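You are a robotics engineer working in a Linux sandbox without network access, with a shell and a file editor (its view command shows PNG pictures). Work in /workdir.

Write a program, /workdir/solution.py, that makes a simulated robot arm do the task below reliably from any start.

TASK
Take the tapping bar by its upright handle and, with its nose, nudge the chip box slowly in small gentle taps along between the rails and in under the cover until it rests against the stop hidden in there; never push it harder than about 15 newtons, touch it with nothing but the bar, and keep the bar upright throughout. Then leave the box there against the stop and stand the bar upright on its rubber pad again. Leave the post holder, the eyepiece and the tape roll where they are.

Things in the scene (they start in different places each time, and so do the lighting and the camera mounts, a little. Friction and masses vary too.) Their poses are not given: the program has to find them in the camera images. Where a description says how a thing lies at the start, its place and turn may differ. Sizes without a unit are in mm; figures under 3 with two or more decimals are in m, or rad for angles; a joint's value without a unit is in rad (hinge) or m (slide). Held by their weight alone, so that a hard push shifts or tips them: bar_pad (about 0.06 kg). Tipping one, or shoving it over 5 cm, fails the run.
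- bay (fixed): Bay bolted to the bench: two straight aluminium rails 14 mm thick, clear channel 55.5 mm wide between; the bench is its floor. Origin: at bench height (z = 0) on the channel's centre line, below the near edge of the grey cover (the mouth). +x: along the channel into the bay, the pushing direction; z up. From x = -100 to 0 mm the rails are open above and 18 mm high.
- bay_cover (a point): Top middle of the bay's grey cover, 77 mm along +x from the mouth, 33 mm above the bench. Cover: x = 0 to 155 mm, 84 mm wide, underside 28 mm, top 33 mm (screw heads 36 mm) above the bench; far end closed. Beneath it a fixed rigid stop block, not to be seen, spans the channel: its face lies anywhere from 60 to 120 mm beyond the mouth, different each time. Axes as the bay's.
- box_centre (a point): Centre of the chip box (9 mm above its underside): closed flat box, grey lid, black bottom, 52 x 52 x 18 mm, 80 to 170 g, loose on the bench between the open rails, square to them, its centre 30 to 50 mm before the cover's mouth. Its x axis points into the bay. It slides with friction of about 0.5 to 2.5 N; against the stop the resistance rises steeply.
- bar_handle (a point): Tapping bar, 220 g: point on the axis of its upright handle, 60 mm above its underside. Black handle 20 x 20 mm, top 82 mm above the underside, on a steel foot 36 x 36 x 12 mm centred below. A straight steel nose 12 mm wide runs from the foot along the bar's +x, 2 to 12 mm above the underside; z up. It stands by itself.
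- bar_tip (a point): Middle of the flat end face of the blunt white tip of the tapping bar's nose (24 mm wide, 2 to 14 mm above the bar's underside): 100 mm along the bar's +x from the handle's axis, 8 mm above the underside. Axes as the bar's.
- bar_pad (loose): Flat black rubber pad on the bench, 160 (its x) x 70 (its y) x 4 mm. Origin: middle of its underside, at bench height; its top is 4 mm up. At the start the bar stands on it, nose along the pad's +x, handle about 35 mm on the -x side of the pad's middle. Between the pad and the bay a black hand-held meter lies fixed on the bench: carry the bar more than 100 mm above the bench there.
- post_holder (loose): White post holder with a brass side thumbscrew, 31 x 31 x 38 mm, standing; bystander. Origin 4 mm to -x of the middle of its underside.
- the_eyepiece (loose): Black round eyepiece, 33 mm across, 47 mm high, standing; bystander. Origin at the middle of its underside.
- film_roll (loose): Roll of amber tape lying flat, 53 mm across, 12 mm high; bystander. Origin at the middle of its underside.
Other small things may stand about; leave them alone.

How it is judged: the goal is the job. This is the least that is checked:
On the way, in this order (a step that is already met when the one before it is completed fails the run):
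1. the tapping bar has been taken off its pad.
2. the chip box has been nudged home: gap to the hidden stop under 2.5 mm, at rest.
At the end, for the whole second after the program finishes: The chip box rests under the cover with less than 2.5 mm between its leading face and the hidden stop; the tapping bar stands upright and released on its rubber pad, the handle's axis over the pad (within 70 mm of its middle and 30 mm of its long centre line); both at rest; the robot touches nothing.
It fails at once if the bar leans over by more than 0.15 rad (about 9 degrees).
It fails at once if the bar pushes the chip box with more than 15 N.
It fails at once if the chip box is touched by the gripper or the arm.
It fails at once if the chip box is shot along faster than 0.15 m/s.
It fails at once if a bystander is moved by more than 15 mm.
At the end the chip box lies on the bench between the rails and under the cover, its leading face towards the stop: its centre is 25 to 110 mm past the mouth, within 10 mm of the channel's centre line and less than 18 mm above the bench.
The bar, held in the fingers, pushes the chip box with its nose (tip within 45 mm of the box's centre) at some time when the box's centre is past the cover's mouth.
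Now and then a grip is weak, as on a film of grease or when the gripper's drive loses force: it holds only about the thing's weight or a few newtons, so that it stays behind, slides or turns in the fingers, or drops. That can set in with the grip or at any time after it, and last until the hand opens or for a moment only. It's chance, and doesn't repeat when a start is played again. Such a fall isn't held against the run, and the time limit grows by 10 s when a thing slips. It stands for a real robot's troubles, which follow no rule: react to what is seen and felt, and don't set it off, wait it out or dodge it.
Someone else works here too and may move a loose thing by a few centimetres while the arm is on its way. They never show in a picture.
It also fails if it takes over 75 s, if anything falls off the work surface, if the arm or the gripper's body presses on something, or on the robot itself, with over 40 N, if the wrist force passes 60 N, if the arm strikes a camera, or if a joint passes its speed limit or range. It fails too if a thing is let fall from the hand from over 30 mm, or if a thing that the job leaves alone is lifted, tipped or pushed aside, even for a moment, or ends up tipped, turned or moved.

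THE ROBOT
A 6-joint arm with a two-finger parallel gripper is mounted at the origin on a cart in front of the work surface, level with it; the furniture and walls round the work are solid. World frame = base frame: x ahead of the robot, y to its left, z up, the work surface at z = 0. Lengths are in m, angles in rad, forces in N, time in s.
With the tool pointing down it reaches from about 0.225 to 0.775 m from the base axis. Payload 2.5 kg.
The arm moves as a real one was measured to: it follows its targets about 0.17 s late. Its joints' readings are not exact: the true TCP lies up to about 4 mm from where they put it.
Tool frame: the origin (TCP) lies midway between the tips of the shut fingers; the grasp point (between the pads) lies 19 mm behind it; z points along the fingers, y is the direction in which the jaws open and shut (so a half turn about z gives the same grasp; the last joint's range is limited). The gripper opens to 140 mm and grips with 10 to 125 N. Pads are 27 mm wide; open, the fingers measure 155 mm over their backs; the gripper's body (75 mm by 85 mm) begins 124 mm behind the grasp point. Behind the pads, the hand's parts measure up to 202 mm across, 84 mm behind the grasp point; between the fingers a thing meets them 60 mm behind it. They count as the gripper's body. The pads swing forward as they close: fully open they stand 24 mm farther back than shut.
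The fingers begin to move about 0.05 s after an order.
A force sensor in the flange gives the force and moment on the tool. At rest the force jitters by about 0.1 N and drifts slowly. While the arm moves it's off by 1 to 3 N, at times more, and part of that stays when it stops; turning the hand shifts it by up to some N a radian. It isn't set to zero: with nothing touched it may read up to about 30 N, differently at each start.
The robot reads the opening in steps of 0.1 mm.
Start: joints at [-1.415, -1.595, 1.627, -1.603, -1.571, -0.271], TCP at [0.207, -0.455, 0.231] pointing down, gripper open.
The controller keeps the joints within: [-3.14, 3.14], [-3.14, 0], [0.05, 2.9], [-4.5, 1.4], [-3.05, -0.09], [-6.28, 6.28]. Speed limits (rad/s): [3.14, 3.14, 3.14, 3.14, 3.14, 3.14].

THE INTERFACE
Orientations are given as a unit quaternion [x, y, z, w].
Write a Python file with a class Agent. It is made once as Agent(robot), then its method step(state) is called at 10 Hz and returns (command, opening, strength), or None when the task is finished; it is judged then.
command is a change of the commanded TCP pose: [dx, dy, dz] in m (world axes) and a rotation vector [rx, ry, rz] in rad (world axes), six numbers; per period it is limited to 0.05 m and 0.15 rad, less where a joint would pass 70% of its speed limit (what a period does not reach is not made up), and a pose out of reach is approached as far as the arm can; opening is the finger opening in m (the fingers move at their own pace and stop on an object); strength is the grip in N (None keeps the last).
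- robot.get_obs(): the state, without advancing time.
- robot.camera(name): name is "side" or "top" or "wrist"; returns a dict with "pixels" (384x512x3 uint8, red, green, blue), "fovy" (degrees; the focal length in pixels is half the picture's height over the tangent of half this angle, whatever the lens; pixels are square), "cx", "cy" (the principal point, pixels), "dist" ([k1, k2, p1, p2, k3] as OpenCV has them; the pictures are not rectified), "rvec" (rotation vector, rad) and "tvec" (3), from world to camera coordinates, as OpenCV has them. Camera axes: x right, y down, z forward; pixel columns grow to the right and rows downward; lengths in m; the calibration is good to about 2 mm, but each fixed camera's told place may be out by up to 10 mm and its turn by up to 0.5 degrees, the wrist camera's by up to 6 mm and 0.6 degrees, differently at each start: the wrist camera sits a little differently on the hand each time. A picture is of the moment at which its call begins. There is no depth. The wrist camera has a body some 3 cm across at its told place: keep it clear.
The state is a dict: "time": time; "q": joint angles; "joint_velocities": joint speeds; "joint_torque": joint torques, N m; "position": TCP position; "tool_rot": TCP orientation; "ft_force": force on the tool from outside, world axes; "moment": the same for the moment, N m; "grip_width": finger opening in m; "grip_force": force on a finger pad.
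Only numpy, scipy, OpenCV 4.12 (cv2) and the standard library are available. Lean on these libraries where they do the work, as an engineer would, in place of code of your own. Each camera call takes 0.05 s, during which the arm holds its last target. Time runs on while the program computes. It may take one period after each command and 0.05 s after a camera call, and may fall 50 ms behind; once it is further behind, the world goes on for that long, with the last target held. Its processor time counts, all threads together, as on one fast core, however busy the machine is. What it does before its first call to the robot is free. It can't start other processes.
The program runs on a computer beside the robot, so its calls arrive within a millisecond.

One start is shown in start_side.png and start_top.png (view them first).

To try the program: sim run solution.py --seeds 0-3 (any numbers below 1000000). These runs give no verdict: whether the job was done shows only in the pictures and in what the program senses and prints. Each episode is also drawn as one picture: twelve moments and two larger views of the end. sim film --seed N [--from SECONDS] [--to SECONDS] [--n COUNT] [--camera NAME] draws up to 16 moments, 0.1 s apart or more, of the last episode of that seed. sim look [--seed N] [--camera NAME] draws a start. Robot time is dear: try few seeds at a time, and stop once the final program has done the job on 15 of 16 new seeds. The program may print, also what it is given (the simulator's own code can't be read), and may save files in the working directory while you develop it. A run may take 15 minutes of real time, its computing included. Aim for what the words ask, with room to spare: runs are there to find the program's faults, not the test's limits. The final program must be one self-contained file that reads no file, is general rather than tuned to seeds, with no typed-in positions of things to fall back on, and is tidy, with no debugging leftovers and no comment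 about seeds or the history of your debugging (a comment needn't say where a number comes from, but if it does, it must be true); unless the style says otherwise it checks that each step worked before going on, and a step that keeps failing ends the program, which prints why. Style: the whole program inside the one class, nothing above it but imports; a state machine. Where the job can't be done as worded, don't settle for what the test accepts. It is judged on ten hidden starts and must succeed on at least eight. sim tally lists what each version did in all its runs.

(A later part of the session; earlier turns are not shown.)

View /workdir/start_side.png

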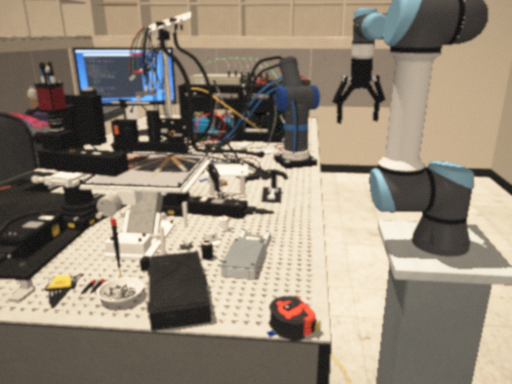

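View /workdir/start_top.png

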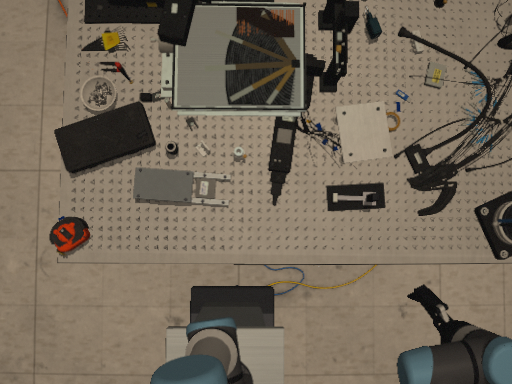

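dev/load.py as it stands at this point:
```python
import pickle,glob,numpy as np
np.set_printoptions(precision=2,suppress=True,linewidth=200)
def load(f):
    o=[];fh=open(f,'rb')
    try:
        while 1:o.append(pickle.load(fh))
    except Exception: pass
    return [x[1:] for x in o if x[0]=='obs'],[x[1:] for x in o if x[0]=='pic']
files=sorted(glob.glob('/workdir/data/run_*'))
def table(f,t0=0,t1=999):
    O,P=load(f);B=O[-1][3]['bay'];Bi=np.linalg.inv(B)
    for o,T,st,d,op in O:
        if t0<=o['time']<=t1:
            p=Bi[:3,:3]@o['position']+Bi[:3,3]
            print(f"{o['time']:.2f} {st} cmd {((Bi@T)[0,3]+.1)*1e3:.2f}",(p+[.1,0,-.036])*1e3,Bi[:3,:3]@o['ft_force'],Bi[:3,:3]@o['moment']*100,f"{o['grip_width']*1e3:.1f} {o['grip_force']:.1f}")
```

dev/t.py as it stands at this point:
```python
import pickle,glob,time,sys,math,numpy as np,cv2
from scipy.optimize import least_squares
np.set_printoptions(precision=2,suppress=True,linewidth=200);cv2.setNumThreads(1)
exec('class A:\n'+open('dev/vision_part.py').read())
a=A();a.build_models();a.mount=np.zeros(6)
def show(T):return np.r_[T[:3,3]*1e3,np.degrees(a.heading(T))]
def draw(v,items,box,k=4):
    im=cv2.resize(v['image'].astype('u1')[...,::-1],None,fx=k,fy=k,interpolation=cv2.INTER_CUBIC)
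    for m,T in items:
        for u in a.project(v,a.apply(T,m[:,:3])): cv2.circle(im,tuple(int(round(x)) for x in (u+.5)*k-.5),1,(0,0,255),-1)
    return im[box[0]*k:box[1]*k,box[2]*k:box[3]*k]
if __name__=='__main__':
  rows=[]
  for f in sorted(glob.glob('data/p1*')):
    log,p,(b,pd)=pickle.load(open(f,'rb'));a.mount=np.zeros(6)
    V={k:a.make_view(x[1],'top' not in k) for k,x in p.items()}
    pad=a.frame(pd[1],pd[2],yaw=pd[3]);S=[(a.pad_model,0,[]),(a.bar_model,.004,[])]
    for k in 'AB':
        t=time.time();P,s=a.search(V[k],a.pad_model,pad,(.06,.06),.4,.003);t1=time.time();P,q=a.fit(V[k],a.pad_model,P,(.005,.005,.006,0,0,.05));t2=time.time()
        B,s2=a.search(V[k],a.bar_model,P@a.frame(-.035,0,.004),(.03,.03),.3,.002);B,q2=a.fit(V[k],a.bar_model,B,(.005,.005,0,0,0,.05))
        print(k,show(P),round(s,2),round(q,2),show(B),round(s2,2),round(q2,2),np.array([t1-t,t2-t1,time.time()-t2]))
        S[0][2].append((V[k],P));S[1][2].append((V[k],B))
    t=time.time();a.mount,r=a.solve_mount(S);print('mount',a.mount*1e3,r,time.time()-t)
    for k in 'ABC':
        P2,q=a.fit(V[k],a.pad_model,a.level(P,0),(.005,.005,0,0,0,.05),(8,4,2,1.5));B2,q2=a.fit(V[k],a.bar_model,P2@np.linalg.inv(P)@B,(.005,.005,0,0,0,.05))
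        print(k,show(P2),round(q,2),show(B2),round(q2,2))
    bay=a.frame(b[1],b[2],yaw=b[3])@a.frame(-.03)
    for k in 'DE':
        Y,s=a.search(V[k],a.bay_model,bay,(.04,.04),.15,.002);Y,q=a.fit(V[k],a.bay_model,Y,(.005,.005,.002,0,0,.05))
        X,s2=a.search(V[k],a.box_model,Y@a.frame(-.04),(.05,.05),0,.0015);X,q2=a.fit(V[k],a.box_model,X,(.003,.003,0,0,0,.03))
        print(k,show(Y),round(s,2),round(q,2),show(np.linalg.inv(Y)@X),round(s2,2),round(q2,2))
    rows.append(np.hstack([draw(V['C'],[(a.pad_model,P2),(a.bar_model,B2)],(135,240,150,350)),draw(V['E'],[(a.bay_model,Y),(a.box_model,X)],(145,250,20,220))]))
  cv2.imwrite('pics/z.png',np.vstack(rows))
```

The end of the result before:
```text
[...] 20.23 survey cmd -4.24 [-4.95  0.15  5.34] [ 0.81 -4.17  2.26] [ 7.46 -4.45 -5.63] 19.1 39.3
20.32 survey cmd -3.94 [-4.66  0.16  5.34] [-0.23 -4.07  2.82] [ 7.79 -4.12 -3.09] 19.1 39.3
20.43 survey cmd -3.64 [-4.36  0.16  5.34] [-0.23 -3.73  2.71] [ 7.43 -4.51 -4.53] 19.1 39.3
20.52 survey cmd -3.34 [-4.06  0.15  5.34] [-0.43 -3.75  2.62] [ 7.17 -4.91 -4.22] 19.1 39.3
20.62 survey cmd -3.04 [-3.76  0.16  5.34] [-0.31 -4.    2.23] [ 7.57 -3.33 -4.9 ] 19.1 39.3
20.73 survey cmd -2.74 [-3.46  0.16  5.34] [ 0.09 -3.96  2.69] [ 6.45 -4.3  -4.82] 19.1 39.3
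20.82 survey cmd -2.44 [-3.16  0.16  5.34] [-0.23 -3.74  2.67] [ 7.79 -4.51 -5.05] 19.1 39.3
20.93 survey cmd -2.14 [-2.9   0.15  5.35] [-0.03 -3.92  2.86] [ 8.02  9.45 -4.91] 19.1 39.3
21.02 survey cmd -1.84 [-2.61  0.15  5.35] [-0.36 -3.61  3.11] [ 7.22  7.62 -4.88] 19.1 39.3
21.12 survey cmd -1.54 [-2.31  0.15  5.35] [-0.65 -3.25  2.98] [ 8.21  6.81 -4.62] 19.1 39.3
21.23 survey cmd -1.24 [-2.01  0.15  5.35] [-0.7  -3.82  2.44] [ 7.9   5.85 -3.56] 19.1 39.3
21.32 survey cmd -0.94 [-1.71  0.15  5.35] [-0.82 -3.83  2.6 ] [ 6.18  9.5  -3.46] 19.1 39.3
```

```bash
cd /workdir/dev; python3 -c "
from load import *
table(files[0],6)" | tail -150 | head -75; echo; python3 -c "
from load import *
table(files[1],6)" | tail -135
python3 -c "
from load import *
import cv2
rows=[]
for f in files[:2]:
    O,P=load(f);print([(round(p[0]['time'],1)) for p in P])
    a=[cv2.resize(P[i][1]['pixels'][120:250,90:350,::-1],None,fx=2,fy=2,interpolation=cv2.INTER_CUBIC) for i in (4,6,7,8,9,12)]
    rows+=[np.hstack(a[:3]),np.hstack(a[3:])]
cv2.imwrite('../pics/z.png',np.vstack(rows))"
```

View /workdir/pics/z.png

```text
36.12 survey cmd 43.46 [42.68  0.16  5.36] [-0.5  -4.44  3.02] [ 7.36  6.24 -4.76] 19.1 39.3
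36.23 survey cmd 43.76 [42.98  0.16  5.35] [-0.4  -4.52  2.75] [ 7.69  6.21 -5.44] 19.1 39.3
36.33 survey cmd 44.06 [43.28  0.16  5.36] [ 0.01 -4.44  3.  ] [ 8.4  5.4 -4.7] 19.1 39.3
36.42 survey cmd 44.36 [43.58  0.16  5.36] [-0.39 -4.48  2.68] [ 7.72  8.58 -4.8 ] 19.1 39.3
36.52 survey cmd 44.66 [43.88  0.16  5.36] [-0.42 -4.1   2.58] [ 6.28  7.4  -4.33] 19.1 39.3
36.62 survey cmd 44.96 [44.18  0.17  5.35] [-0.78 -4.49  2.78] [ 7.23  6.8  -4.34] 19.1 39.3
36.73 survey cmd 45.26 [44.48  0.17  5.35] [-0.95 -4.62  3.01] [ 8.5   5.82 -4.61] 19.1 39.3
36.83 survey cmd 45.56 [44.78  0.16  5.35] [-0.82 -4.08  2.97] [ 6.78  6.15 -4.01] 19.1 39.3
36.92 survey cmd 45.86 [45.08  0.16  5.35] [-0.81 -4.34  3.35] [ 7.77  6.13 -2.21] 19.1 39.3
37.02 survey cmd 46.16 [45.38  0.17  5.35] [-0.71 -4.6   3.52] [ 6.88  7.56 -2.65] 19.1 39.3
37.12 survey cmd 46.46 [45.68  0.16  5.36] [-0.85 -4.23  3.52] [ 9.21  6.68 -3.85] 19.1 39.3
37.23 survey cmd 46.76 [45.98  0.17  5.36] [-1.15 -4.22  3.2 ] [ 8.87  7.69 -3.29] 19.1 39.3
37.33 survey cmd 47.06 [46.28  0.16  5.35] [-1.03 -4.22  2.55] [ 6.41  8.02 -4.26] 19.1 39.3
37.42 survey cmd 47.36 [46.58  0.16  5.35] [-0.92 -4.51  2.64] [ 6.93  5.98 -3.7 ] 19.1 39.3
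37.52 survey cmd 47.66 [46.88  0.17  5.35] [-0.92 -4.5   2.87] [ 6.69  6.24 -2.94] 19.1 39.3
37.62 survey cmd 47.96 [47.17  0.17  5.35] [-1.38 -3.69  2.91] [ 7.86  5.48 -3.46] 19.1 39.3
37.73 survey cmd 48.26 [47.48  0.17  5.35] [-1.07 -4.22  2.43] [ 7.97  8.57 -2.69] 19.1 39.3
37.83 survey cmd 48.56 [47.78  0.17  5.35] [-0.71 -3.71  2.41] [ 6.13  7.49 -3.73] 19.1 39.3
37.92 survey cmd 48.86 [48.08  0.17  5.36] [-1.03 -3.68  2.43] [ 7.07  5.23 -1.36] 19.1 39.3
38.02 survey cmd 49.16 [48.38  0.17  5.35] [-1.13 -4.17  2.52] [ 7.56  7.21 -3.26] 19.1 39.3
38.12 survey cmd 49.46 [48.68  0.16  5.35] [-0.83 -4.16  2.78] [ 7.25  7.39 -3.34] 19.1 39.3
38.23 survey cmd 49.76 [48.98  0.17  5.36] [-0.87 -3.85  2.43] [ 8.56  6.49 -3.72] 19.1 39.3
38.33 survey cmd 50.06 [49.28  0.17  5.35] [-0.43 -4.12  2.89] [ 8.44  7.29 -2.24] 19.1 39.3
38.42 survey cmd 50.36 [49.58  0.17  5.35] [-0.74 -4.22  2.86] [ 6.16  5.77 -3.42] 19.1 39.3
38.52 survey cmd 50.66 [49.88  0.17  5.35] [-0.71 -4.15  2.57] [ 7.73  5.41 -2.94] 19.1 39.3
38.62 survey cmd 50.96 [50.18  0.17  5.35] [-0.92 -4.46  2.92] [ 7.06  6.56 -6.04] 19.1 39.3
38.73 survey cmd 51.26 [50.48  0.17  5.35] [-0.72 -4.57  2.44] [ 8.86  6.77 -3.31] 19.1 39.3
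38.83 survey cmd 51.56 [50.78  0.17  5.35] [-0.4  -4.25  2.88] [ 6.85  6.03 -2.85] 19.1 39.3
38.92 survey cmd 51.86 [51.08  0.17  5.35] [-0.58 -4.3   3.58] [ 8.    5.48 -2.92] 19.1 39.3
39.02 survey cmd 52.16 [51.38  0.17  5.35] [-0.38 -4.33  2.85] [ 7.64  6.18 -2.55] 19.1 39.3
39.12 survey cmd 52.46 [51.67  0.17  5.35] [-0.77 -4.29  3.22] [ 8.43  7.15 -4.61] 19.1 39.3
39.23 survey cmd 52.76 [51.97  0.17  5.35] [-0.36 -4.3   2.67] [ 7.5   5.64 -4.71] 19.1 39.3
39.33 survey cmd 53.06 [52.27  0.17  5.35] [-0.26 -4.36  2.76] [ 8.7   6.72 -3.91] 19.1 39.3
39.42 survey cmd 53.36 [52.57  0.17  5.36] [-0.64 -4.35  2.73] [ 7.86  8.27 -4.86] 19.1 39.3
39.52 survey cmd 53.66 [52.88  0.17  5.36] [-0.61 -3.75  2.86] [ 6.92  6.07 -3.35] 19.1 39.3
39.62 survey cmd 53.96 [53.18  0.17  5.35] [-0.8  -4.66  2.53] [ 7.04  6.61 -3.73] 19.1 39.3
39.73 survey cmd 54.26 [53.48  0.17  5.35] [-0.5  -3.7   2.57] [ 7.68  5.97 -2.87] 19.1 39.3
39.83 survey cmd 54.56 [53.78  0.17  5.35] [-0.3  -3.32  2.74] [ 6.19  8.32 -0.38] 19.1 39.3
39.92 survey cmd 54.86 [54.07  0.17  5.36] [-0.46 -4.12  2.72] [ 7.18  8.25 -3.45] 19.1 39.3
40.02 survey cmd 55.16 [54.37  0.17  5.35] [-0.73 -4.24  2.52] [ 7.08  7.09 -4.01] 19.1 39.3
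40.12 survey cmd 55.46 [54.67  0.17  5.36] [-0.94 -4.41  2.58] [ 6.8   6.69 -3.12] 19.1 39.3
40.23 survey cmd 55.76 [54.97  0.17  5.35] [-1.3  -4.66  2.54] [ 6.7   7.93 -4.18] 19.1 39.3
40.33 survey cmd 56.06 [55.28  0.17  5.35] [-1.24 -4.32  2.45] [ 6.02  6.95 -2.77] 19.1 39.3
40.42 survey cmd 56.36 [55.58  0.17  5.35] [-0.96 -4.3   2.68] [ 6.48  5.26 -2.47] 19.1 39.3
40.52 survey cmd 56.66 [55.88  0.17  5.35] [-0.8  -4.51  3.06] [ 7.22  8.21 -2.64] 19.1 39.3
40.62 survey cmd 56.96 [56.17  0.17  5.35] [-1.02 -4.05  2.58] [ 6.82  6.83 -2.79] 19.1 39.3
40.73 survey cmd 57.26 [56.47  0.17  5.35] [-1.03 -4.65  2.46] [ 7.58  8.23 -4.07] 19.1 39.3
40.83 survey cmd 57.56 [56.77  0.17  5.35] [-1.14 -4.61  2.46] [ 7.79  5.98 -3.95] 19.1 39.3
40.92 survey cmd 57.86 [57.07  0.17  5.35] [-0.57 -4.78  2.95] [ 6.96  6.5  -2.62] 19.1 39.3
41.02 survey cmd 58.16 [57.38  0.17  5.36] [-0.68 -4.71  2.72] [ 6.81  7.09 -4.35] 19.1 39.3
41.12 survey cmd 58.46 [57.67  0.17  5.35] [-0.52 -4.39  2.7 ] [ 9.35  7.45 -3.11] 19.1 39.3
41.23 survey cmd 58.76 [57.92  0.18  5.35] [-1.29 -4.46  2.87] [14.11 35.59 -3.73] 19.1 39.3
41.33 survey cmd 59.06 [58.04  0.16  5.39] [-2.9  -3.94  3.31] [17.19 83.19 -2.99] 19.1 39.3
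41.42 survey cmd 59.36 [58.14  0.14  5.42] [-4.39 -3.31  3.13] [ 22.87 135.35  -1.12] 19.1 39.4
41.52 survey cmd 59.66 [58.23  0.11  5.46] [-5.56 -3.83  3.81] [ 27.99 183.02   0.43] 19.1 39.5
41.62 survey cmd 57.66 [58.33  0.08  5.51] [-6.75 -3.5   3.76] [ 29.4  226.64   1.12] 19.1 39.5
41.73 survey cmd 57.66 [58.27  0.07  5.52] [-6.61 -3.55  3.58] [ 29.86 223.63   0.4 ] 19.1 39.5
41.83 survey cmd 57.66 [58.02  0.16  5.4 ] [-1.9  -4.09  1.7 ] [ 9.3  71.93 -4.58] 19.1 39.4
41.92 survey cmd 57.66 [57.84  0.18  5.34] [-0.53 -4.2   2.21] [ 5.08  8.16 -4.79] 19.1 39.5
42.02 survey cmd 57.66 [57.76  0.18  5.34] [ 0.08 -4.43  2.24] [ 6.76 -3.7  -5.15] 19.1 39.5
42.12 survey cmd 57.66 [57.71  0.18  5.34] [-0.12 -4.06  2.25] [ 7.7  -3.52 -5.02] 19.1 39.5
42.23 survey cmd 57.66 [57.7   0.18  5.34] [-0.07 -3.95  2.58] [ 7.61 -2.48 -4.87] 19.1 39.5
42.33 survey cmd 57.66 [57.69  0.19  5.34] [-0.   -4.19  2.51] [ 6.5  -3.44 -4.29] 19.1 39.5
42.42 survey cmd 57.76 [57.69  0.18  5.34] [ 0.08 -4.52  2.29] [ 7.96 -3.95 -3.56] 19.1 39.5
42.52 survey cmd 57.86 [57.71  0.19  5.34] [-0.26 -4.18  2.29] [ 6.31 -4.71 -4.27] 19.1 39.5
42.62 survey cmd 57.96 [57.79  0.18  5.34] [-0.   -4.5   2.05] [ 5.84 -4.69 -4.36] 19.1 39.5
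42.73 survey cmd 58.06 [57.85  0.19  5.33] [ 0.04 -4.33  2.05] [ 6.99 -4.48 -3.93] 19.1 39.5
42.83 survey cmd 58.16 [57.9   0.18  5.35] [-0.19 -4.25  2.7 ] [10.02 11.83 -5.27] 19.1 39.5
42.92 survey cmd 58.26 [57.93  0.18  5.35] [-0.76 -4.34  2.14] [11.07 27.93 -3.66] 19.1 39.5
43.02 survey cmd 58.36 [57.96  0.17  5.37] [-1.28 -4.1   2.55] [13.08 44.75 -4.03] 19.1 39.5
43.12 survey cmd 58.46 [58.    0.16  5.38] [-1.81 -3.72  2.83] [13.11 61.63 -4.77] 19.1 39.5
43.23 survey cmd 58.56 [58.03  0.15  5.4 ] [-2.39 -3.96  3.09] [14.1  74.88 -3.64] 19.1 39.5
43.33 survey cmd 58.66 [58.06  0.14  5.41] [-3.01 -4.1   3.14] [16.12 94.92 -2.64] 19.1 39.5
43.42 survey cmd 58.76 [58.1   0.14  5.42] [-3.23 -4.14  2.96] [ 16.85 107.73  -3.77] 19.1 39.5
43.52 survey cmd 58.86 [58.13  0.13  5.43] [-3.81 -3.73  3.24] [ 20.12 127.41  -2.03] 19.1 39.5

37.67 survey cmd 48.02 [47.19  0.16  5.34] [-5.65 -0.64 -1.57] [-0.4  27.58 -5.75] 19.1 39.3
37.77 survey cmd 48.32 [47.49  0.17  5.33] [-5.29 -0.84 -1.96] [-1.11 26.7  -4.67] 19.1 39.3
37.88 survey cmd 48.62 [47.79  0.17  5.33] [-5.52 -0.22 -1.76] [-2.3  26.01 -3.97] 19.1 39.3
37.98 survey cmd 48.92 [48.09  0.16  5.34] [-5.41 -0.7  -1.89] [-1.12 26.87 -5.96] 19.1 39.3
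38.08 survey cmd 49.22 [48.39  0.17  5.33] [-4.57 -0.34 -1.69] [-0.88 26.41 -5.75] 19.1 39.3
38.17 survey cmd 49.52 [48.69  0.17  5.33] [-5.46 -0.75 -1.73] [-1.54 27.06 -5.37] 19.1 39.3
38.27 survey cmd 49.82 [48.99  0.17  5.34] [-5.15 -0.43 -1.21] [-0.77 25.89 -3.78] 19.1 39.3
38.38 survey cmd 50.12 [49.3   0.17  5.34] [-4.77 -0.17 -1.74] [-0.25 25.49 -4.72] 19.1 39.3
38.48 survey cmd 50.42 [49.59  0.17  5.33] [-5.58 -0.55 -1.73] [-0.35 24.6  -4.69] 19.1 39.3
38.58 survey cmd 50.72 [49.89  0.17  5.33] [-5.28 -0.36 -1.83] [-0.55 26.65 -4.7 ] 19.1 39.3
38.67 survey cmd 51.02 [50.19  0.17  5.33] [-4.66 -0.82 -1.81] [-1.31 25.66 -4.02] 19.1 39.3
38.77 survey cmd 51.32 [50.49  0.17  5.34] [-4.93 -0.96 -1.12] [-1.3  26.12 -4.2 ] 19.1 39.3
38.88 survey cmd 51.62 [50.79  0.17  5.34] [-5.02 -0.54 -1.48] [-1.23 25.73 -4.87] 19.1 39.3
38.98 survey cmd 51.92 [51.09  0.17  5.33] [-4.99 -0.83 -1.51] [-1.14 25.04 -7.17] 19.1 39.3
39.08 survey cmd 52.22 [51.39  0.16  5.34] [-4.77 -1.05 -1.42] [-1.57 25.28 -5.09] 19.1 39.3
39.17 survey cmd 52.52 [51.69  0.16  5.34] [-5.17 -1.04 -1.18] [-2.58 25.75 -5.33] 19.1 39.3
39.27 survey cmd 52.82 [51.99  0.17  5.34] [-4.99 -0.71 -1.39] [-2.24 26.07 -4.97] 19.1 39.3
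39.38 survey cmd 53.12 [52.3   0.17  5.34] [-5.48 -0.67 -1.44] [-0.42 25.33 -6.39] 19.1 39.3
39.48 survey cmd 53.42 [52.59  0.16  5.34] [-5.31 -0.57 -1.55] [-0.35 26.7  -5.65] 19.1 39.3
39.58 survey cmd 53.72 [52.89  0.17  5.33] [-5.53 -0.47 -1.49] [-1.61 26.74 -6.21] 19.1 39.3
39.67 survey cmd 54.02 [53.19  0.17  5.33] [-5.   -0.7  -1.18] [-1.42 26.   -4.95] 19.1 39.3
39.77 survey cmd 54.32 [53.49  0.17  5.33] [-5.53 -0.49 -1.23] [-1.11 24.72 -4.63] 19.1 39.3
39.88 survey cmd 54.62 [53.79  0.17  5.33] [-5.19 -0.14 -1.52] [-0.43 25.49 -6.31] 19.1 39.3
39.98 survey cmd 54.92 [54.09  0.16  5.34] [-5.43 -0.09 -0.82] [-0.43 24.78 -5.47] 19.1 39.3
40.08 survey cmd 55.22 [54.39  0.17  5.34] [-5.29 -0.1  -0.77] [ 0.27 26.73 -5.03] 19.1 39.3
40.17 survey cmd 55.52 [54.69  0.17  5.33] [-4.96 -0.29 -0.89] [-1.75 26.09 -5.72] 19.1 39.3
40.27 survey cmd 55.82 [54.99  0.16  5.34] [-5.19 -0.63 -1.23] [-1.68 25.68 -5.69] 19.1 39.3
40.38 survey cmd 56.12 [55.29  0.17  5.34] [-5.22 -0.62 -1.43] [-0.98 26.19 -4.16] 19.1 39.3
40.48 survey cmd 56.42 [55.59  0.17  5.33] [-4.55 -0.34 -1.36] [-1.08 26.65 -4.81] 19.1 39.3
40.58 survey cmd 56.72 [55.89  0.16  5.34] [-5.33 -0.29 -1.33] [-1.26 26.8  -4.03] 19.1 39.3
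40.67 survey cmd 57.02 [56.19  0.17  5.33] [-5.18 -0.44 -1.27] [-1.85 26.2  -5.67] 19.1 39.3
40.77 survey cmd 57.32 [56.49  0.17  5.33] [-5.27 -0.68 -1.56] [-1.49 27.17 -4.91] 19.1 39.3
40.88 survey cmd 57.62 [56.79  0.17  5.33] [-5.3  -0.96 -1.58] [-2.15 25.98 -5.67] 19.1 39.3
40.98 survey cmd 57.92 [57.09  0.17  5.34] [-5.42 -0.49 -1.72] [-0.86 27.06 -4.21] 19.1 39.3
41.08 survey cmd 58.22 [57.39  0.17  5.33] [-5.56 -0.36 -1.84] [-1.74 27.85 -6.21] 19.1 39.3
41.17 survey cmd 58.52 [57.69  0.17  5.34] [-5.83 -0.19 -1.61] [-0.82 27.21 -5.84] 19.1 39.3
41.27 survey cmd 58.82 [57.99  0.17  5.34] [-5.62 -0.69 -1.44] [-0.42 27.1  -6.26] 19.1 39.3
41.38 survey cmd 59.12 [58.18  0.17  5.34] [-7.01 -0.16 -0.87] [ 9.02 68.14 -4.46] 19.1 39.4
41.48 survey cmd 59.42 [58.31  0.18  5.34] [-8.19 -0.41 -0.48] [ 15.45 110.83  -2.43] 19.1 39.4
41.58 survey cmd 59.72 [58.44  0.18  5.34] [-9.44  0.39 -0.6 ] [ 22.8  155.86  -1.4 ] 19.1 39.4
41.67 survey cmd 60.02 [58.54  0.16  5.37] [-10.5    0.77   0.31] [ 31.56 206.14  -0.07] 19.1 39.5
41.77 survey cmd 58.02 [58.64  0.13  5.4 ] [-11.98   0.8    0.22] [ 36.93 255.21  -0.54] 19.1 39.6
41.88 survey cmd 58.02 [58.57  0.1   5.41] [-11.53   0.74  -0.39] [ 33.21 245.59  -0.6 ] 19.1 39.6
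41.98 survey cmd 58.02 [58.32  0.21  5.31] [-7.28 -0.28 -2.9 ] [ 9.11 93.94 -5.66] 19.1 39.4
42.08 survey cmd 58.02 [58.14  0.2   5.29] [-5.73 -0.42 -2.15] [ 1.84 32.25 -6.54] 19.1 39.5
42.17 survey cmd 58.02 [58.07  0.19  5.31] [-5.3  -0.31 -2.18] [-1.12 16.99 -7.3 ] 19.1 39.5
42.27 survey cmd 58.02 [58.05  0.18  5.32] [-5.33 -0.44 -1.89] [ 1.83 12.82 -5.41] 19.1 39.5
42.38 survey cmd 58.02 [58.03  0.18  5.32] [-5.44 -0.25 -1.9 ] [-0.03 13.53 -4.78] 19.1 39.5
42.48 survey cmd 58.02 [58.03  0.19  5.32] [-5.09 -0.35 -1.91] [-1.81 13.08 -6.54] 19.1 39.5
42.58 survey cmd 58.12 [58.02  0.19  5.32] [-4.95  0.2  -2.13] [-0.6  12.03 -6.62] 19.1 39.5
42.67 survey cmd 58.22 [58.04  0.19  5.32] [-5.13 -0.1  -1.68] [-0.31 13.47 -6.67] 19.1 39.5
42.77 survey cmd 58.32 [58.12  0.19  5.33] [-5.37 -0.19 -2.07] [-0.39 13.99 -3.93] 19.1 39.5
42.88 survey cmd 58.42 [58.16  0.19  5.32] [-5.99 -0.02 -1.81] [ 1.61 23.18 -5.89] 19.1 39.5
42.98 survey cmd 58.52 [58.2   0.18  5.33] [-6.04 -0.05 -1.99] [ 5.01 36.93 -4.81] 19.1 39.5
43.08 survey cmd 58.62 [58.23  0.18  5.33] [-6.28 -0.06 -1.56] [ 5.34 51.15 -4.44] 19.1 39.6
43.17 survey cmd 58.72 [58.27  0.17  5.34] [-6.8   0.08 -1.3 ] [ 8.24 68.88 -5.16] 19.1 39.6
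43.27 survey cmd 58.82 [58.3   0.17  5.34] [-7.38  0.11 -1.09] [ 9.51 83.77 -3.91] 19.1 39.5
43.38 survey cmd 58.92 [58.33  0.16  5.36] [-7.63  0.47 -1.38] [  9.89 100.05  -3.78] 19.1 39.6
43.48 survey cmd 59.02 [58.37  0.14  5.37] [-8.25  0.43 -1.39] [ 14.4  117.37  -4.69] 19.1 39.6
43.58 survey cmd 59.12 [58.4   0.14  5.37] [-8.88  0.34 -1.05] [ 18.27 132.54  -3.01] 19.1 39.6
43.67 survey cmd 59.22 [58.43  0.12  5.38] [-8.84  0.85 -1.25] [ 18.31 147.21  -2.98] 19.1 39.6
43.77 survey cmd 59.32 [58.47  0.11  5.4 ] [-9.38  0.26 -0.83] [ 18.03 163.81  -2.91] 19.1 39.6
43.88 survey cmd 59.42 [58.5   0.11  5.4 ] [-10.03   0.98  -1.07] [ 22.04 181.15  -3.79] 19.1 39.6
43.98 survey cmd 59.52 [58.53  0.1   5.41] [-10.4   0.9  -1.2] [ 21.64 194.54  -3.59] 19.1 39.6
44.08 survey cmd 59.62 [58.57  0.08  5.43] [-10.54   0.63  -0.64] [ 24.21 210.11  -3.75] 19.1 39.6
44.17 survey cmd 59.72 [58.6   0.08  5.43] [-11.57   0.56  -0.66] [ 25.7  230.38  -2.11] 19.1 39.6
44.27 survey cmd 59.72 [58.63  0.07  5.44] [-12.16   0.77  -0.19] [ 26.31 246.53  -2.78] 19.1 39.6
44.38 survey cmd 59.72 [58.66  0.06  5.45] [-11.98   0.37  -0.18] [ 28.93 258.86  -2.23] 19.1 39.7
44.48 survey cmd 59.72 [58.68  0.06  5.46] [-12.46   0.67   0.28] [ 30.17 265.56  -3.28] 19.1 39.7
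44.58 survey cmd 59.72 [58.67  0.06  5.45] [-12.32   0.93  -0.2 ] [ 29.55 267.5   -2.43] 19.1 39.7
44.67 survey cmd 57.72 [58.68  0.06  5.45] [-12.49   0.65   0.26] [ 28.04 268.57  -2.87] 19.1 39.7
44.83 survey cmd 57.72 [58.53  0.05  5.45] [-10.66   0.37  -0.54] [ 19.72 220.35  -6.64] 19.1 39.6
44.92 survey cmd 57.72 [58.23  0.16  5.32] [-6.04  0.04 -2.52] [-2.24 56.83 -7.17] 19.1 39.5
45.02 survey cmd 57.72 [57.98  0.18  5.32] [-5.38  0.01 -2.01] [ 1.01 12.77 -6.27] 19.1 39.5
45.12 survey cmd 57.72 [57.8   0.18  5.32] [-4.86  0.09 -2.36] [ 1.76 11.02 -5.31] 19.1 39.5
45.23 survey cmd 57.72 [57.75  0.19  5.32] [-5.3  -0.11 -2.34] [ 1.32 13.36 -5.21] 19.1 39.5
45.33 survey cmd 57.72 [57.73  0.19  5.33] [-5.06  0.05 -2.31] [ 0.94 11.89 -5.22] 19.1 39.5
45.42 survey cmd 57.72 [57.73  0.19  5.32] [-4.93 -0.12 -2.22] [ 0.22 13.2  -5.24] 19.1 39.5
45.52 survey cmd 57.82 [57.72  0.19  5.32] [-4.65 -0.01 -2.03] [ 1.12 11.89 -3.89] 19.1 39.5
45.62 survey cmd 57.92 [57.74  0.18  5.32] [-5.1   0.18 -2.24] [-0.33 12.18 -3.78] 19.1 39.5
45.73 survey cmd 58.02 [57.82  0.2   5.32] [-4.77 -0.04 -2.05] [-1.17 11.85 -5.36] 19.1 39.5
45.83 survey cmd 58.12 [57.88  0.18  5.33] [-4.94 -0.23 -1.92] [ 0.78 12.08 -5.79] 19.1 39.5
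45.92 survey cmd 58.22 [57.97  0.18  5.32] [-5.12 -0.1  -2.1 ] [ 1.05 11.15 -6.44] 19.1 39.5
46.02 survey cmd 58.32 [58.06  0.19  5.32] [-5.29  0.18 -2.38] [ 0.88 12.85 -5.87] 19.1 39.5
46.12 survey cmd 58.42 [58.16  0.18  5.32] [-5.45  0.08 -2.28] [ 1.11 18.68 -5.8 ] 19.1 39.5
46.23 survey cmd 58.52 [58.2   0.18  5.33] [-5.98 -0.22 -1.86] [ 2.9  35.78 -6.09] 19.1 39.5
46.33 survey cmd 58.62 [58.23  0.18  5.33] [-6.2   0.08 -2.42] [ 5.52 51.94 -6.53] 19.1 39.6
46.42 survey cmd 58.72 [58.27  0.17  5.34] [-6.94  0.14 -2.  ] [ 8.48 68.55 -4.28] 19.1 39.6
46.52 survey cmd 58.82 [58.3   0.16  5.35] [-7.63  0.05 -1.58] [ 9.29 85.03 -3.14] 19.1 39.6
46.62 survey cmd 58.92 [58.33  0.15  5.36] [-7.94 -0.12 -1.76] [ 11.16 100.88  -3.72] 19.1 39.6
46.73 survey cmd 59.02 [58.37  0.14  5.37] [-8.34 -0.11 -1.56] [ 13.36 115.95  -4.03] 19.1 39.6
46.83 survey cmd 59.12 [58.4   0.14  5.37] [-8.98  0.02 -1.4 ] [ 13.84 130.59  -4.88] 19.1 39.6
46.92 survey cmd 59.22 [58.43  0.12  5.38] [-9.06  0.58 -1.36] [ 14.71 147.94  -3.58] 19.1 39.6
47.02 survey cmd 59.32 [58.47  0.12  5.4 ] [-9.68  0.51 -1.76] [ 19.1  163.69  -3.82] 19.1 39.6
47.12 survey cmd 59.42 [58.5   0.11  5.41] [-9.81  0.44 -1.63] [ 21.21 179.88  -3.66] 19.1 39.6
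47.23 survey cmd 59.52 [58.53  0.1   5.41] [-10.61   0.46  -0.95] [ 22.14 195.73  -4.99] 19.1 39.6
47.33 survey cmd 59.62 [58.57  0.08  5.43] [-11.     0.28  -0.45] [ 22.41 213.71  -4.3 ] 19.1 39.6
47.42 survey cmd 59.62 [58.6   0.08  5.43] [-11.71   0.46  -0.78] [ 24.97 231.46  -3.85] 19.1 39.6
47.52 survey cmd 59.62 [58.63  0.07  5.44] [-11.76   0.82  -0.32] [ 28.23 243.98  -2.17] 19.1 39.7
47.62 survey cmd 59.62 [58.64  0.07  5.44] [-12.36   0.72  -0.38] [ 29.52 249.31  -3.26] 19.1 39.7
47.73 survey cmd 59.62 [58.65  0.06  5.45] [-12.04   0.48  -0.45] [ 26.42 250.5   -2.18] 19.1 39.7
47.83 survey cmd 57.62 [58.64  0.07  5.45] [-11.67   0.6   -0.46] [ 28.41 251.51  -3.03] 19.1 39.7
47.98 survey cmd 57.62 [58.56  0.09  5.37] [-9.51 -0.23 -2.78] [ -1.7  192.4   -9.49] 17.9 90.8
48.08 survey cmd 57.62 [58.2   0.16  5.31] [-5.41 -0.17 -2.62] [-2.69 41.72 -5.77] 17.9 90.7
48.17 survey cmd 57.62 [57.89  0.18  5.32] [-4.33 -0.04 -2.54] [ 1.46  9.45 -4.37] 17.9 90.7
48.27 survey cmd 57.62 [57.71  0.18  5.32] [-4.72  0.05 -2.08] [ 1.51 11.86 -5.59] 17.9 90.7
48.38 survey cmd 57.62 [57.65  0.18  5.32] [-4.6   0.01 -2.18] [-0.12 11.11 -5.49] 17.9 90.7
48.48 survey cmd 57.62 [57.63  0.18  5.32] [-4.25 -0.2  -2.31] [ 0.33 10.95 -5.78] 17.9 90.7
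48.58 survey cmd 57.62 [57.62  0.19  5.32] [-5.   -0.33 -2.61] [ 1.53 11.83 -3.01] 17.9 90.7
48.67 survey cmd 57.72 [57.62  0.19  5.32] [-3.99 -0.1  -2.38] [ 0.3  11.96 -5.6 ] 17.9 90.7
48.77 survey cmd 57.82 [57.65  0.19  5.32] [-4.41  0.01 -2.37] [ 0.26 11.38 -6.75] 17.9 90.7
48.88 survey cmd 57.92 [57.72  0.2   5.32] [-4.39 -0.31 -2.32] [ 1.29 11.12 -5.83] 17.9 90.7
48.98 survey cmd 58.02 [57.78  0.19  5.32] [-4.51 -0.26 -2.14] [ 1.14 10.22 -5.35] 17.9 90.7
49.08 survey cmd 58.12 [57.87  0.19  5.32] [-4.43 -0.14 -2.07] [-0.98 10.34 -5.15] 17.9 90.7
49.17 survey cmd 58.22 [57.97  0.19  5.32] [-4.55 -0.19 -2.44] [ 0.41 12.65 -5.42] 17.9 90.7
49.27 survey cmd 58.32 [58.06  0.19  5.32] [-4.29 -0.05 -2.43] [-0.83 10.53 -3.99] 17.9 90.7
49.38 survey cmd 58.42 [58.17  0.19  5.32] [-4.44 -0.32 -2.69] [ 0.03 14.88 -5.87] 17.9 90.7
49.48 survey cmd 58.52 [58.21  0.18  5.33] [-5.07 -0.09 -2.14] [ 1.2  29.13 -5.44] 17.9 90.7
49.58 survey cmd 58.62 [58.24  0.18  5.33] [-5.3  -0.36 -2.08] [ 4.15 45.66 -4.8 ] 17.9 90.7
49.67 survey cmd 58.72 [58.28  0.17  5.34] [-5.7  -0.2  -2.18] [ 7.03 63.35 -4.12] 17.9 90.7
49.77 survey cmd 58.82 [58.31  0.17  5.34] [-6.27 -0.48 -1.47] [ 9.27 79.29 -2.65] 17.9 90.7
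49.88 survey cmd 58.92 [58.34  0.16  5.36] [-7.25 -0.75 -1.76] [10.59 97.21 -4.52] 17.9 90.7
49.98 survey cmd 59.02 [58.37  0.15  5.36] [-7.44  0.01 -0.92] [ 14.66 113.56  -4.93] 17.9 90.7
50.08 survey cmd 59.12 [58.4   0.14  5.37] [-8.16 -0.42 -1.5 ] [ 15.33 132.78  -2.94] 17.9 90.7
50.17 survey cmd 59.22 [58.44  0.14  5.38] [-9.13  0.27 -1.11] [ 18.32 147.1   -5.26] 17.9 90.7
50.27 survey cmd 59.32 [58.47  0.13  5.39] [-9.1  -0.13 -1.18] [ 18.36 164.61  -4.2 ] 17.9 90.8
50.38 survey cmd 59.42 [58.5   0.11  5.4 ] [-9.29 -0.24 -0.61] [ 19.63 181.31  -4.14] 17.9 90.8
50.48 survey cmd 59.52 [58.53  0.1   5.41] [-10.14   0.22  -0.82] [ 18.96 192.51  -3.6 ] 17.9 90.8
50.58 survey cmd 59.62 [58.57  0.09  5.42] [-10.45   0.14  -0.06] [ 23.06 212.46  -2.92] 17.9 90.8
50.67 survey cmd 59.72 [58.6   0.08  5.43] [-10.47   0.33  -0.49] [ 23.55 226.7   -3.83] 17.9 90.8
50.77 survey cmd 59.72 [58.63  0.07  5.44] [-11.72   0.25  -0.08] [ 24.63 245.62  -3.58] 17.9 90.8
50.88 survey cmd 59.72 [58.66  0.06  5.45] [-11.97   0.26   0.12] [ 30.45 259.01  -2.53] 17.9 90.8
50.98 survey cmd 59.72 [58.68  0.06  5.46] [-12.15   0.21  -0.17] [ 27.82 262.63  -2.86] 17.9 90.8
51.08 survey cmd 59.72 [58.67  0.06  5.46] [-11.94   0.51   0.41] [ 30.79 264.78  -2.77] 17.9 90.8
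51.17 None cmd 59.72 [58.68  0.06  5.46] [-12.3    0.24   0.36] [ 29.29 266.37  -4.02] 17.9 90.8
[0.0, 3.0, 4.9, 6.2, 7.6, 8.2, 9.4, 11.0, 12.0, 13.7, 19.8, 44.6, 47.9, 51.1]
[0.0, 3.1, 4.9, 6.2, 7.5, 8.2, 9.3, 10.8, 11.7, 13.5, 19.5, 44.7, 47.8, 51.2]
```

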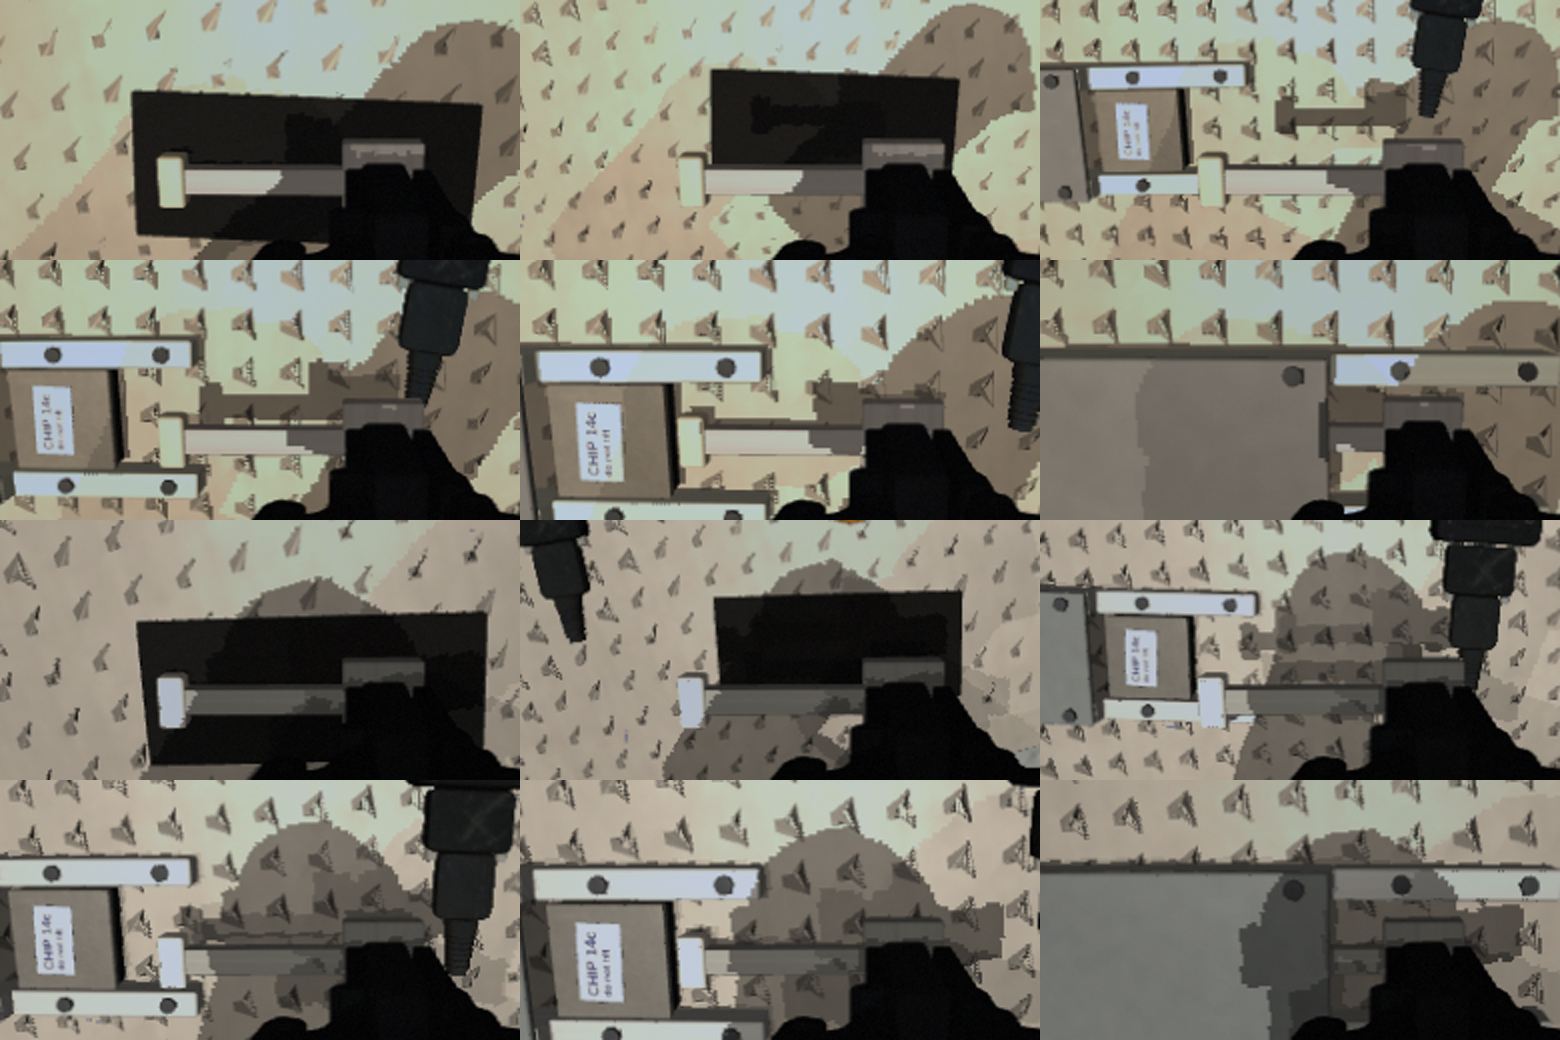

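```bash
cd /workdir; cat > dev/t3.py <<'E'
exec(open('dev/t.py').read().split("if __name__")[0])
cam=pickle.load(open(sorted(glob.glob('data/p0*'))[0],'rb'))[1]['top']
plain=np.array([[x,y,.033] for x in np.arange(.02,.14,.004) for y in np.arange(-.028,.029,.004)])
ok=lambda x,y:(np.hypot(x,y)<.7)
out=[]
for f in sorted(glob.glob('tops/*')):
    cam['pixels']=cv2.imread(f)[...,::-1];v=a.make_view(cam,False)
    Y,s=a.search(v,a.bay_model,a.frame(.47,.1,yaw=1.5),(.1,.15),.3,.003,plain,ok);Y,q=a.fit(v,a.bay_model,Y,(.005,.005,0,0,0,.05),(2,1.5))
    X,Yy=np.meshgrid(np.arange(.02,-.26,-.001),np.arange(-.07,.07,.001))
    uv=a.project(v,a.apply(Y,np.c_[X.ravel(),Yy.ravel(),0*X.ravel()+.015])).reshape(*X.shape,2).astype('f4')
    im=cv2.remap(cam['pixels'][...,::-1].copy(),uv,None,cv2.INTER_CUBIC)
    g=im.mean(2);dark=cv2.erode((g<.45*np.median(g)).astype('u1'),np.ones((3,3)));dark[:,:130]=0
    m=np.zeros_like(dark);m[52:88,184:220]=1
    d=cv2.distanceTransform(1-dark,cv2.DIST_L2,3)[m>0].min()
    cv2.rectangle(im,(184,52),(220,88),(0,0,255));cv2.putText(im,f[5:-4]+' %d'%min(d,99),(0,12),0,.5,(0,0,255));out.append((d,im))
out.sort(key=lambda x:x[0]);print([int(min(o[0],99)) for o in out])
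cv2.imwrite('pics/z.png',np.vstack([np.hstack([o[1] for o in out[i:i+4]]) for i in (0,4,8)]))
sys.path.insert(0,'dev');from load import *
from scipy.spatial.transform import Rotation
grip=a.frame(z=.036,yaw=-np.pi/2)@a.frame(roll=np.pi)
M=a.outline((18,88,-6,6,12,0,'l'),(18,88,-6,6,12,1,'r'),(18,88,-6,6,2,0,'r'),(88,100,-12,12,14,0,'fl'),(88,100,-12,12,14,1,'r'),(88,100,-12,12,2,0,'r'),(88,100,-12,12,14,1,'b'),
  (-18,18,-18,18,12,1,'r'),(-18,18,-18,18,0,0,'r'),(-18,18,-18,-6,12,0,'fb'))
for f in files[:2]:
    O,P=load(f)
    for o,shot,w,st,mt in P[4:12]:
        a.mount=mt;v=a.make_view(shot,w);H=a.frame(*o['position'],*Rotation.from_quat(o['tool_rot']).as_rotvec());G=H@np.linalg.inv(grip)
        r=[]
        for dz in (0,.008,.016,.03):
            B,q=a.fit(v,M,G@a.frame(z=dz),(.001,.002,.006,0,.01,.01),(3,2,1.5));D=np.linalg.inv(G)@B;r.append(np.r_[D[2,3]*1e3,q])
            if dz==0: r0=np.r_[D[:3,3],cv2.Rodrigues(D[:3,:3])[0].ravel()]*1e3
        print(round(o['time'],1),r0,*r)
    F=np.array([[o[0]['time'],*o[0]['ft_force']] for o in O]);print(F[(F[:,0]>6.8)&(F[:,0]<8.2)])
E
python3 dev/t3.py
```

View /workdir/pics/z.png

```text
[0, 0, 0, 0, 0, 0, 0, 0, 1, 2, 4, 4, 6, 6, 9, 9, 16, 16, 21, 22, 24, 27, 36, 39, 41, 45, 48, 52, 53, 56, 59, 60, 60, 99, 99, 99, 99, 99, 99, 99, 99, 99, 99, 99, 99, 99, 99, 99, 99, 99, 99, 99, 99, 99, 99]
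7.6 [ 0.39  0.3  -0.76 -0.    6.59 -1.95] [-0.76  0.96] [-0.54  0.95] [3.33 0.4 ] [32.37  0.26]
8.2 [ 0.4   0.41 -1.15 -0.    4.79 -3.68] [-1.15  0.95] [-0.96  0.95] [15.65  0.38] [26.07  0.21]
9.4 [-0.01  0.22 -0.49  0.   18.18  2.27] [-0.49  0.88] [1.16 0.81] [19.81  0.4 ] [32.94  0.14]
11.0 [ 0.42 -0.14  1.09  0.   -1.12 -2.15] [1.09 0.84] [1.58 0.87] [18.38  0.38] [32.19  0.14]
12.0 [ 0.18  0.43 -1.47  0.    1.64 -1.28] [-1.47  0.89] [0.81 0.75] [8.12 0.45] [28.04  0.1 ]
13.7 [ 0.41  0.22 -0.39  0.    4.72 -3.7 ] [-0.39  0.71] [-0.56  0.74] [15.12  0.39] [28.93  0.14]
19.8 [ 0.54  0.42 -1.27 -0.    6.39 -2.4 ] [-1.27  0.75] [-1.59  0.78] [9.49 0.35] [29.03  0.17]
44.6 [ 0.26 -0.23  1.5  -0.    3.21 -6.14] [1.5 0.4] [-0.04  0.4 ] [3.82 0.19] [27.47  0.09]
[[ 6.88  4.27 -1.14  5.02]
 [ 6.97  4.32 -0.63  5.12]
 [ 7.08  4.55 -0.5   5.13]
 [ 7.17  3.75 -0.55  6.24]
 [ 7.28  3.93 -0.83  6.18]
 [ 7.38  3.85 -0.47  5.92]
 [ 7.47  3.79 -1.13  6.36]
 [ 7.58  3.85 -0.88  5.63]
 [ 7.72  3.72 -0.29  1.69]
 [ 7.83  4.34  0.26  2.57]
 [ 7.92  4.14 -0.95  2.64]
 [ 8.03  3.8  -0.04  2.8 ]
 [ 8.12  3.28 -0.37  2.75]]
7.5 [ 0.35  0.25 -1.05 -0.    2.58  4.9 ] [-1.05  1.  ] [-0.96  0.98] [16.61  0.4 ] [33.43  0.14]
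8.2 [ 0.36  0.26 -1.21  0.    3.14  4.87] [-1.21  0.96] [-0.88  0.95] [2.44 0.47] [31.74  0.12]
9.3 [ 0.02 -0.   -0.2  -0.   14.89 10.37] [-0.2   0.88] [0.15 0.89] [11.81  0.39] [36.88  0.19]
10.8 [ 0.2   0.07 -0.16 -0.    7.38  7.11] [-0.16  0.87] [0.13 0.87] [12.36  0.41] [33.17  0.2 ]
11.7 [ 0.16 -0.12  0.47  0.    0.82  6.71] [0.47 0.87] [0.34 0.85] [8.7  0.43] [30.93  0.19]
13.5 [ 0.24 -0.19  0.58  0.    3.87  6.33] [0.58 0.84] [0.96 0.84] [15.62  0.43] [24.47  0.19]
19.5 [ 0.03 -1.34  5.73  0.   87.06 25.56] [5.73 0.78] [6.76 0.78] [17.86  0.46] [31.74  0.27]
44.7 [ 0.21 -0.16  0.56  0.    0.54  4.2 ] [0.56 0.37] [1.96 0.37] [18.71  0.22] [29.52  0.12]
[[ 6.83  0.73 -4.22  1.59]
 [ 6.92  0.79 -4.64  1.7 ]
 [ 7.03  0.87 -4.4   1.95]
 [ 7.12  0.68 -4.74  3.24]
 [ 7.22  0.37 -4.62  3.26]
 [ 7.33  0.3  -4.41  3.17]
 [ 7.42  0.47 -4.77  3.41]
 [ 7.53  0.45 -4.24  3.48]
 [ 7.67  1.38 -4.17 -0.89]
 [ 7.78  0.82 -4.44 -1.82]
 [ 7.88  0.71 -4.52 -0.87]
 [ 7.97  0.02 -4.44 -0.68]
 [ 8.07  0.72 -4.46 -1.9 ]
 [ 8.18  0.36 -4.75 -2.72]]
```

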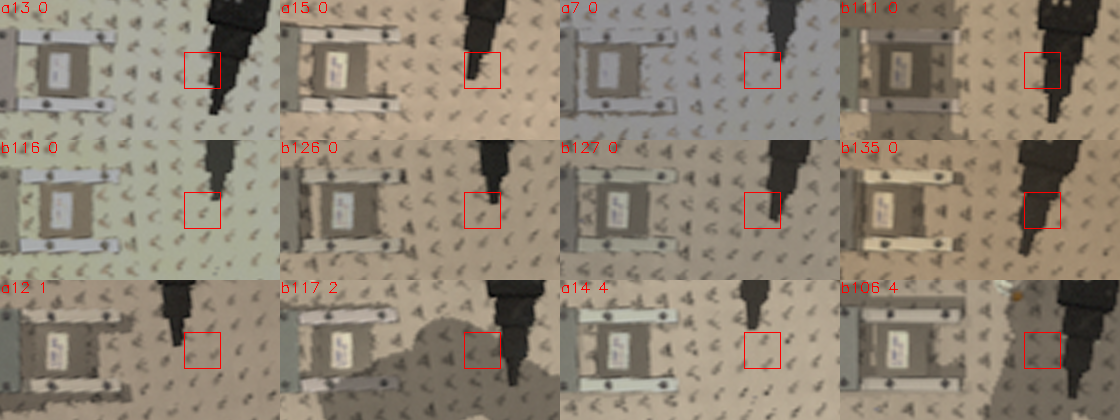

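```bash
cd /workdir; cat > dev/t4.py <<'E'
exec(open('dev/t.py').read().split("if __name__")[0])
log,p,_=pickle.load(open(sorted(glob.glob('data/p1*'))[2],'rb'))
st,d=pickle.load(open(sorted(glob.glob('data/p0*'))[0],'rb'))
a.mount=np.array([-0.77,-4.02,4.91,-1.86,-0.21,0.01])*1e-3
rows=[]
for z in (0,.01,.02,.03):
  X,Y=np.meshgrid(np.arange(.45,.62,.0005),np.arange(-.08,-.17,-.0005),indexing='ij');r=[]
  for k in ('start','A','B','C','D','E'):
    v=a.make_view(p[k][1],True)
    uv=a.project(v,np.c_[X.ravel(),Y.ravel(),0*X.ravel()+z]).reshape(*X.shape,2).astype('f4')
    im=cv2.remap(v['image'],uv,None,cv2.INTER_CUBIC);r.append(im)
    g=im.mean(2);m=cv2.morphologyEx((g<60).astype('u1'),cv2.MORPH_OPEN,np.ones((7,7)));i,j=np.nonzero(m)
    if len(i): print(z,k,X[i.min(),0].round(4),[(Y[0,j[i==i.min()+n]].mean().round(4).item(),(i==i.min()+n).sum().item()/2) for n in (10,40,80) if (i==i.min()+n).any()])
  rows.append(np.hstack(r)[::-1])
s=d['side']['pixels'][170:240,200:300];s=cv2.resize(s,(1080,500),interpolation=cv2.INTER_CUBIC)
cv2.imwrite('pics/z.png',np.vstack([np.clip(rows[2]/255,0,1)**.5*255,s])[...,::-1])
E
python3 dev/t4.py
```

View /workdir/pics/z.png

```text
0 start 0.4935 [(-0.105, 14.5), (-0.1058, 20.0), (-0.1083, 37.0)]
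0 A 0.45 [(-0.125, 90.5), (-0.125, 90.5), (-0.1288, 83.0)]
0 B 0.4815 [(-0.1113, 13.0), (-0.113, 15.5), (-0.116, 34.5)]
0 C 0.4815 [(-0.106, 14.5), (-0.1083, 19.0), (-0.1087, 41.0)]
0 D 0.4775 [(-0.1298, 11.0), (-0.132, 14.5), (-0.135, 31.5)]
0 E 0.45 [(-0.1335, 14.5)]
0.01 start 0.488 [(-0.1138, 14.0), (-0.1145, 19.5), (-0.1165, 36.5)]
0.01 A 0.45 [(-0.125, 90.5), (-0.125, 90.5), (-0.1335, 73.5)]
0.01 B 0.4815 [(-0.117, 12.5), (-0.119, 15.5), (-0.1218, 34.0)]
0.01 C 0.481 [(-0.1097, 15.5), (-0.1082, 24.5), (-0.1105, 48.5)]
0.01 D 0.479 [(-0.1283, 11.0), (-0.1303, 14.0), (-0.1333, 31.0)]
0.01 E 0.45 [(-0.095, 9.5), (-0.1308, 14.0)]
0.02 start 0.483 [(-0.1225, 13.5), (-0.1233, 19.0), (-0.1253, 36.0)]
0.02 A 0.45 [(-0.125, 90.5), (-0.1298, 81.0), (-0.1383, 64.0)]
0.02 B 0.481 [(-0.123, 12.5), (-0.1253, 16.0), (-0.1278, 33.0)]
0.02 C 0.453 [(-0.0815, 3.5), (-0.0838, 8.0), (-0.1063, 29.0)]
0.02 D 0.4805 [(-0.1268, 11.0), (-0.1285, 13.5), (-0.1315, 29.5)]
0.02 E 0.45 [(-0.094, 10.5), (-0.1283, 13.0)]
0.03 start 0.478 [(-0.1313, 14.0), (-0.132, 18.5), (-0.1343, 35.0)]
0.03 A 0.45 [(-0.1275, 85.5), (-0.1345, 71.5), (-0.1435, 53.5)]
0.03 B 0.481 [(-0.129, 11.5), (-0.1313, 16.0), (-0.1338, 32.0)]
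0.03 C 0.45 [(-0.0858, 12.0), (-0.088, 16.5), (-0.1067, 36.5)]
0.03 D 0.4815 [(-0.125, 10.5), (-0.127, 13.5), (-0.1298, 29.0)]
0.03 E 0.45 [(-0.0933, 13.0), (-0.1255, 12.5)]
Traceback (most recent call last):
  File "/workdir/dev/t4.py", line 16, in <module>
    cv2.imwrite('pics/z.png',np.vstack([np.clip(rows[2]/255,0,1)**.5*255,s])[...,::-1])
                             ~~~~~~~~~^^^^^^^^^^^^^^^^^^^^^^^^^^^^^^^^^^^^^^
ValueError: all the input array dimensions except for the concatenation axis must match exactly, but along dimension 1, the array at index 0 has size 1086 and the array at index 1 has size 1080
```

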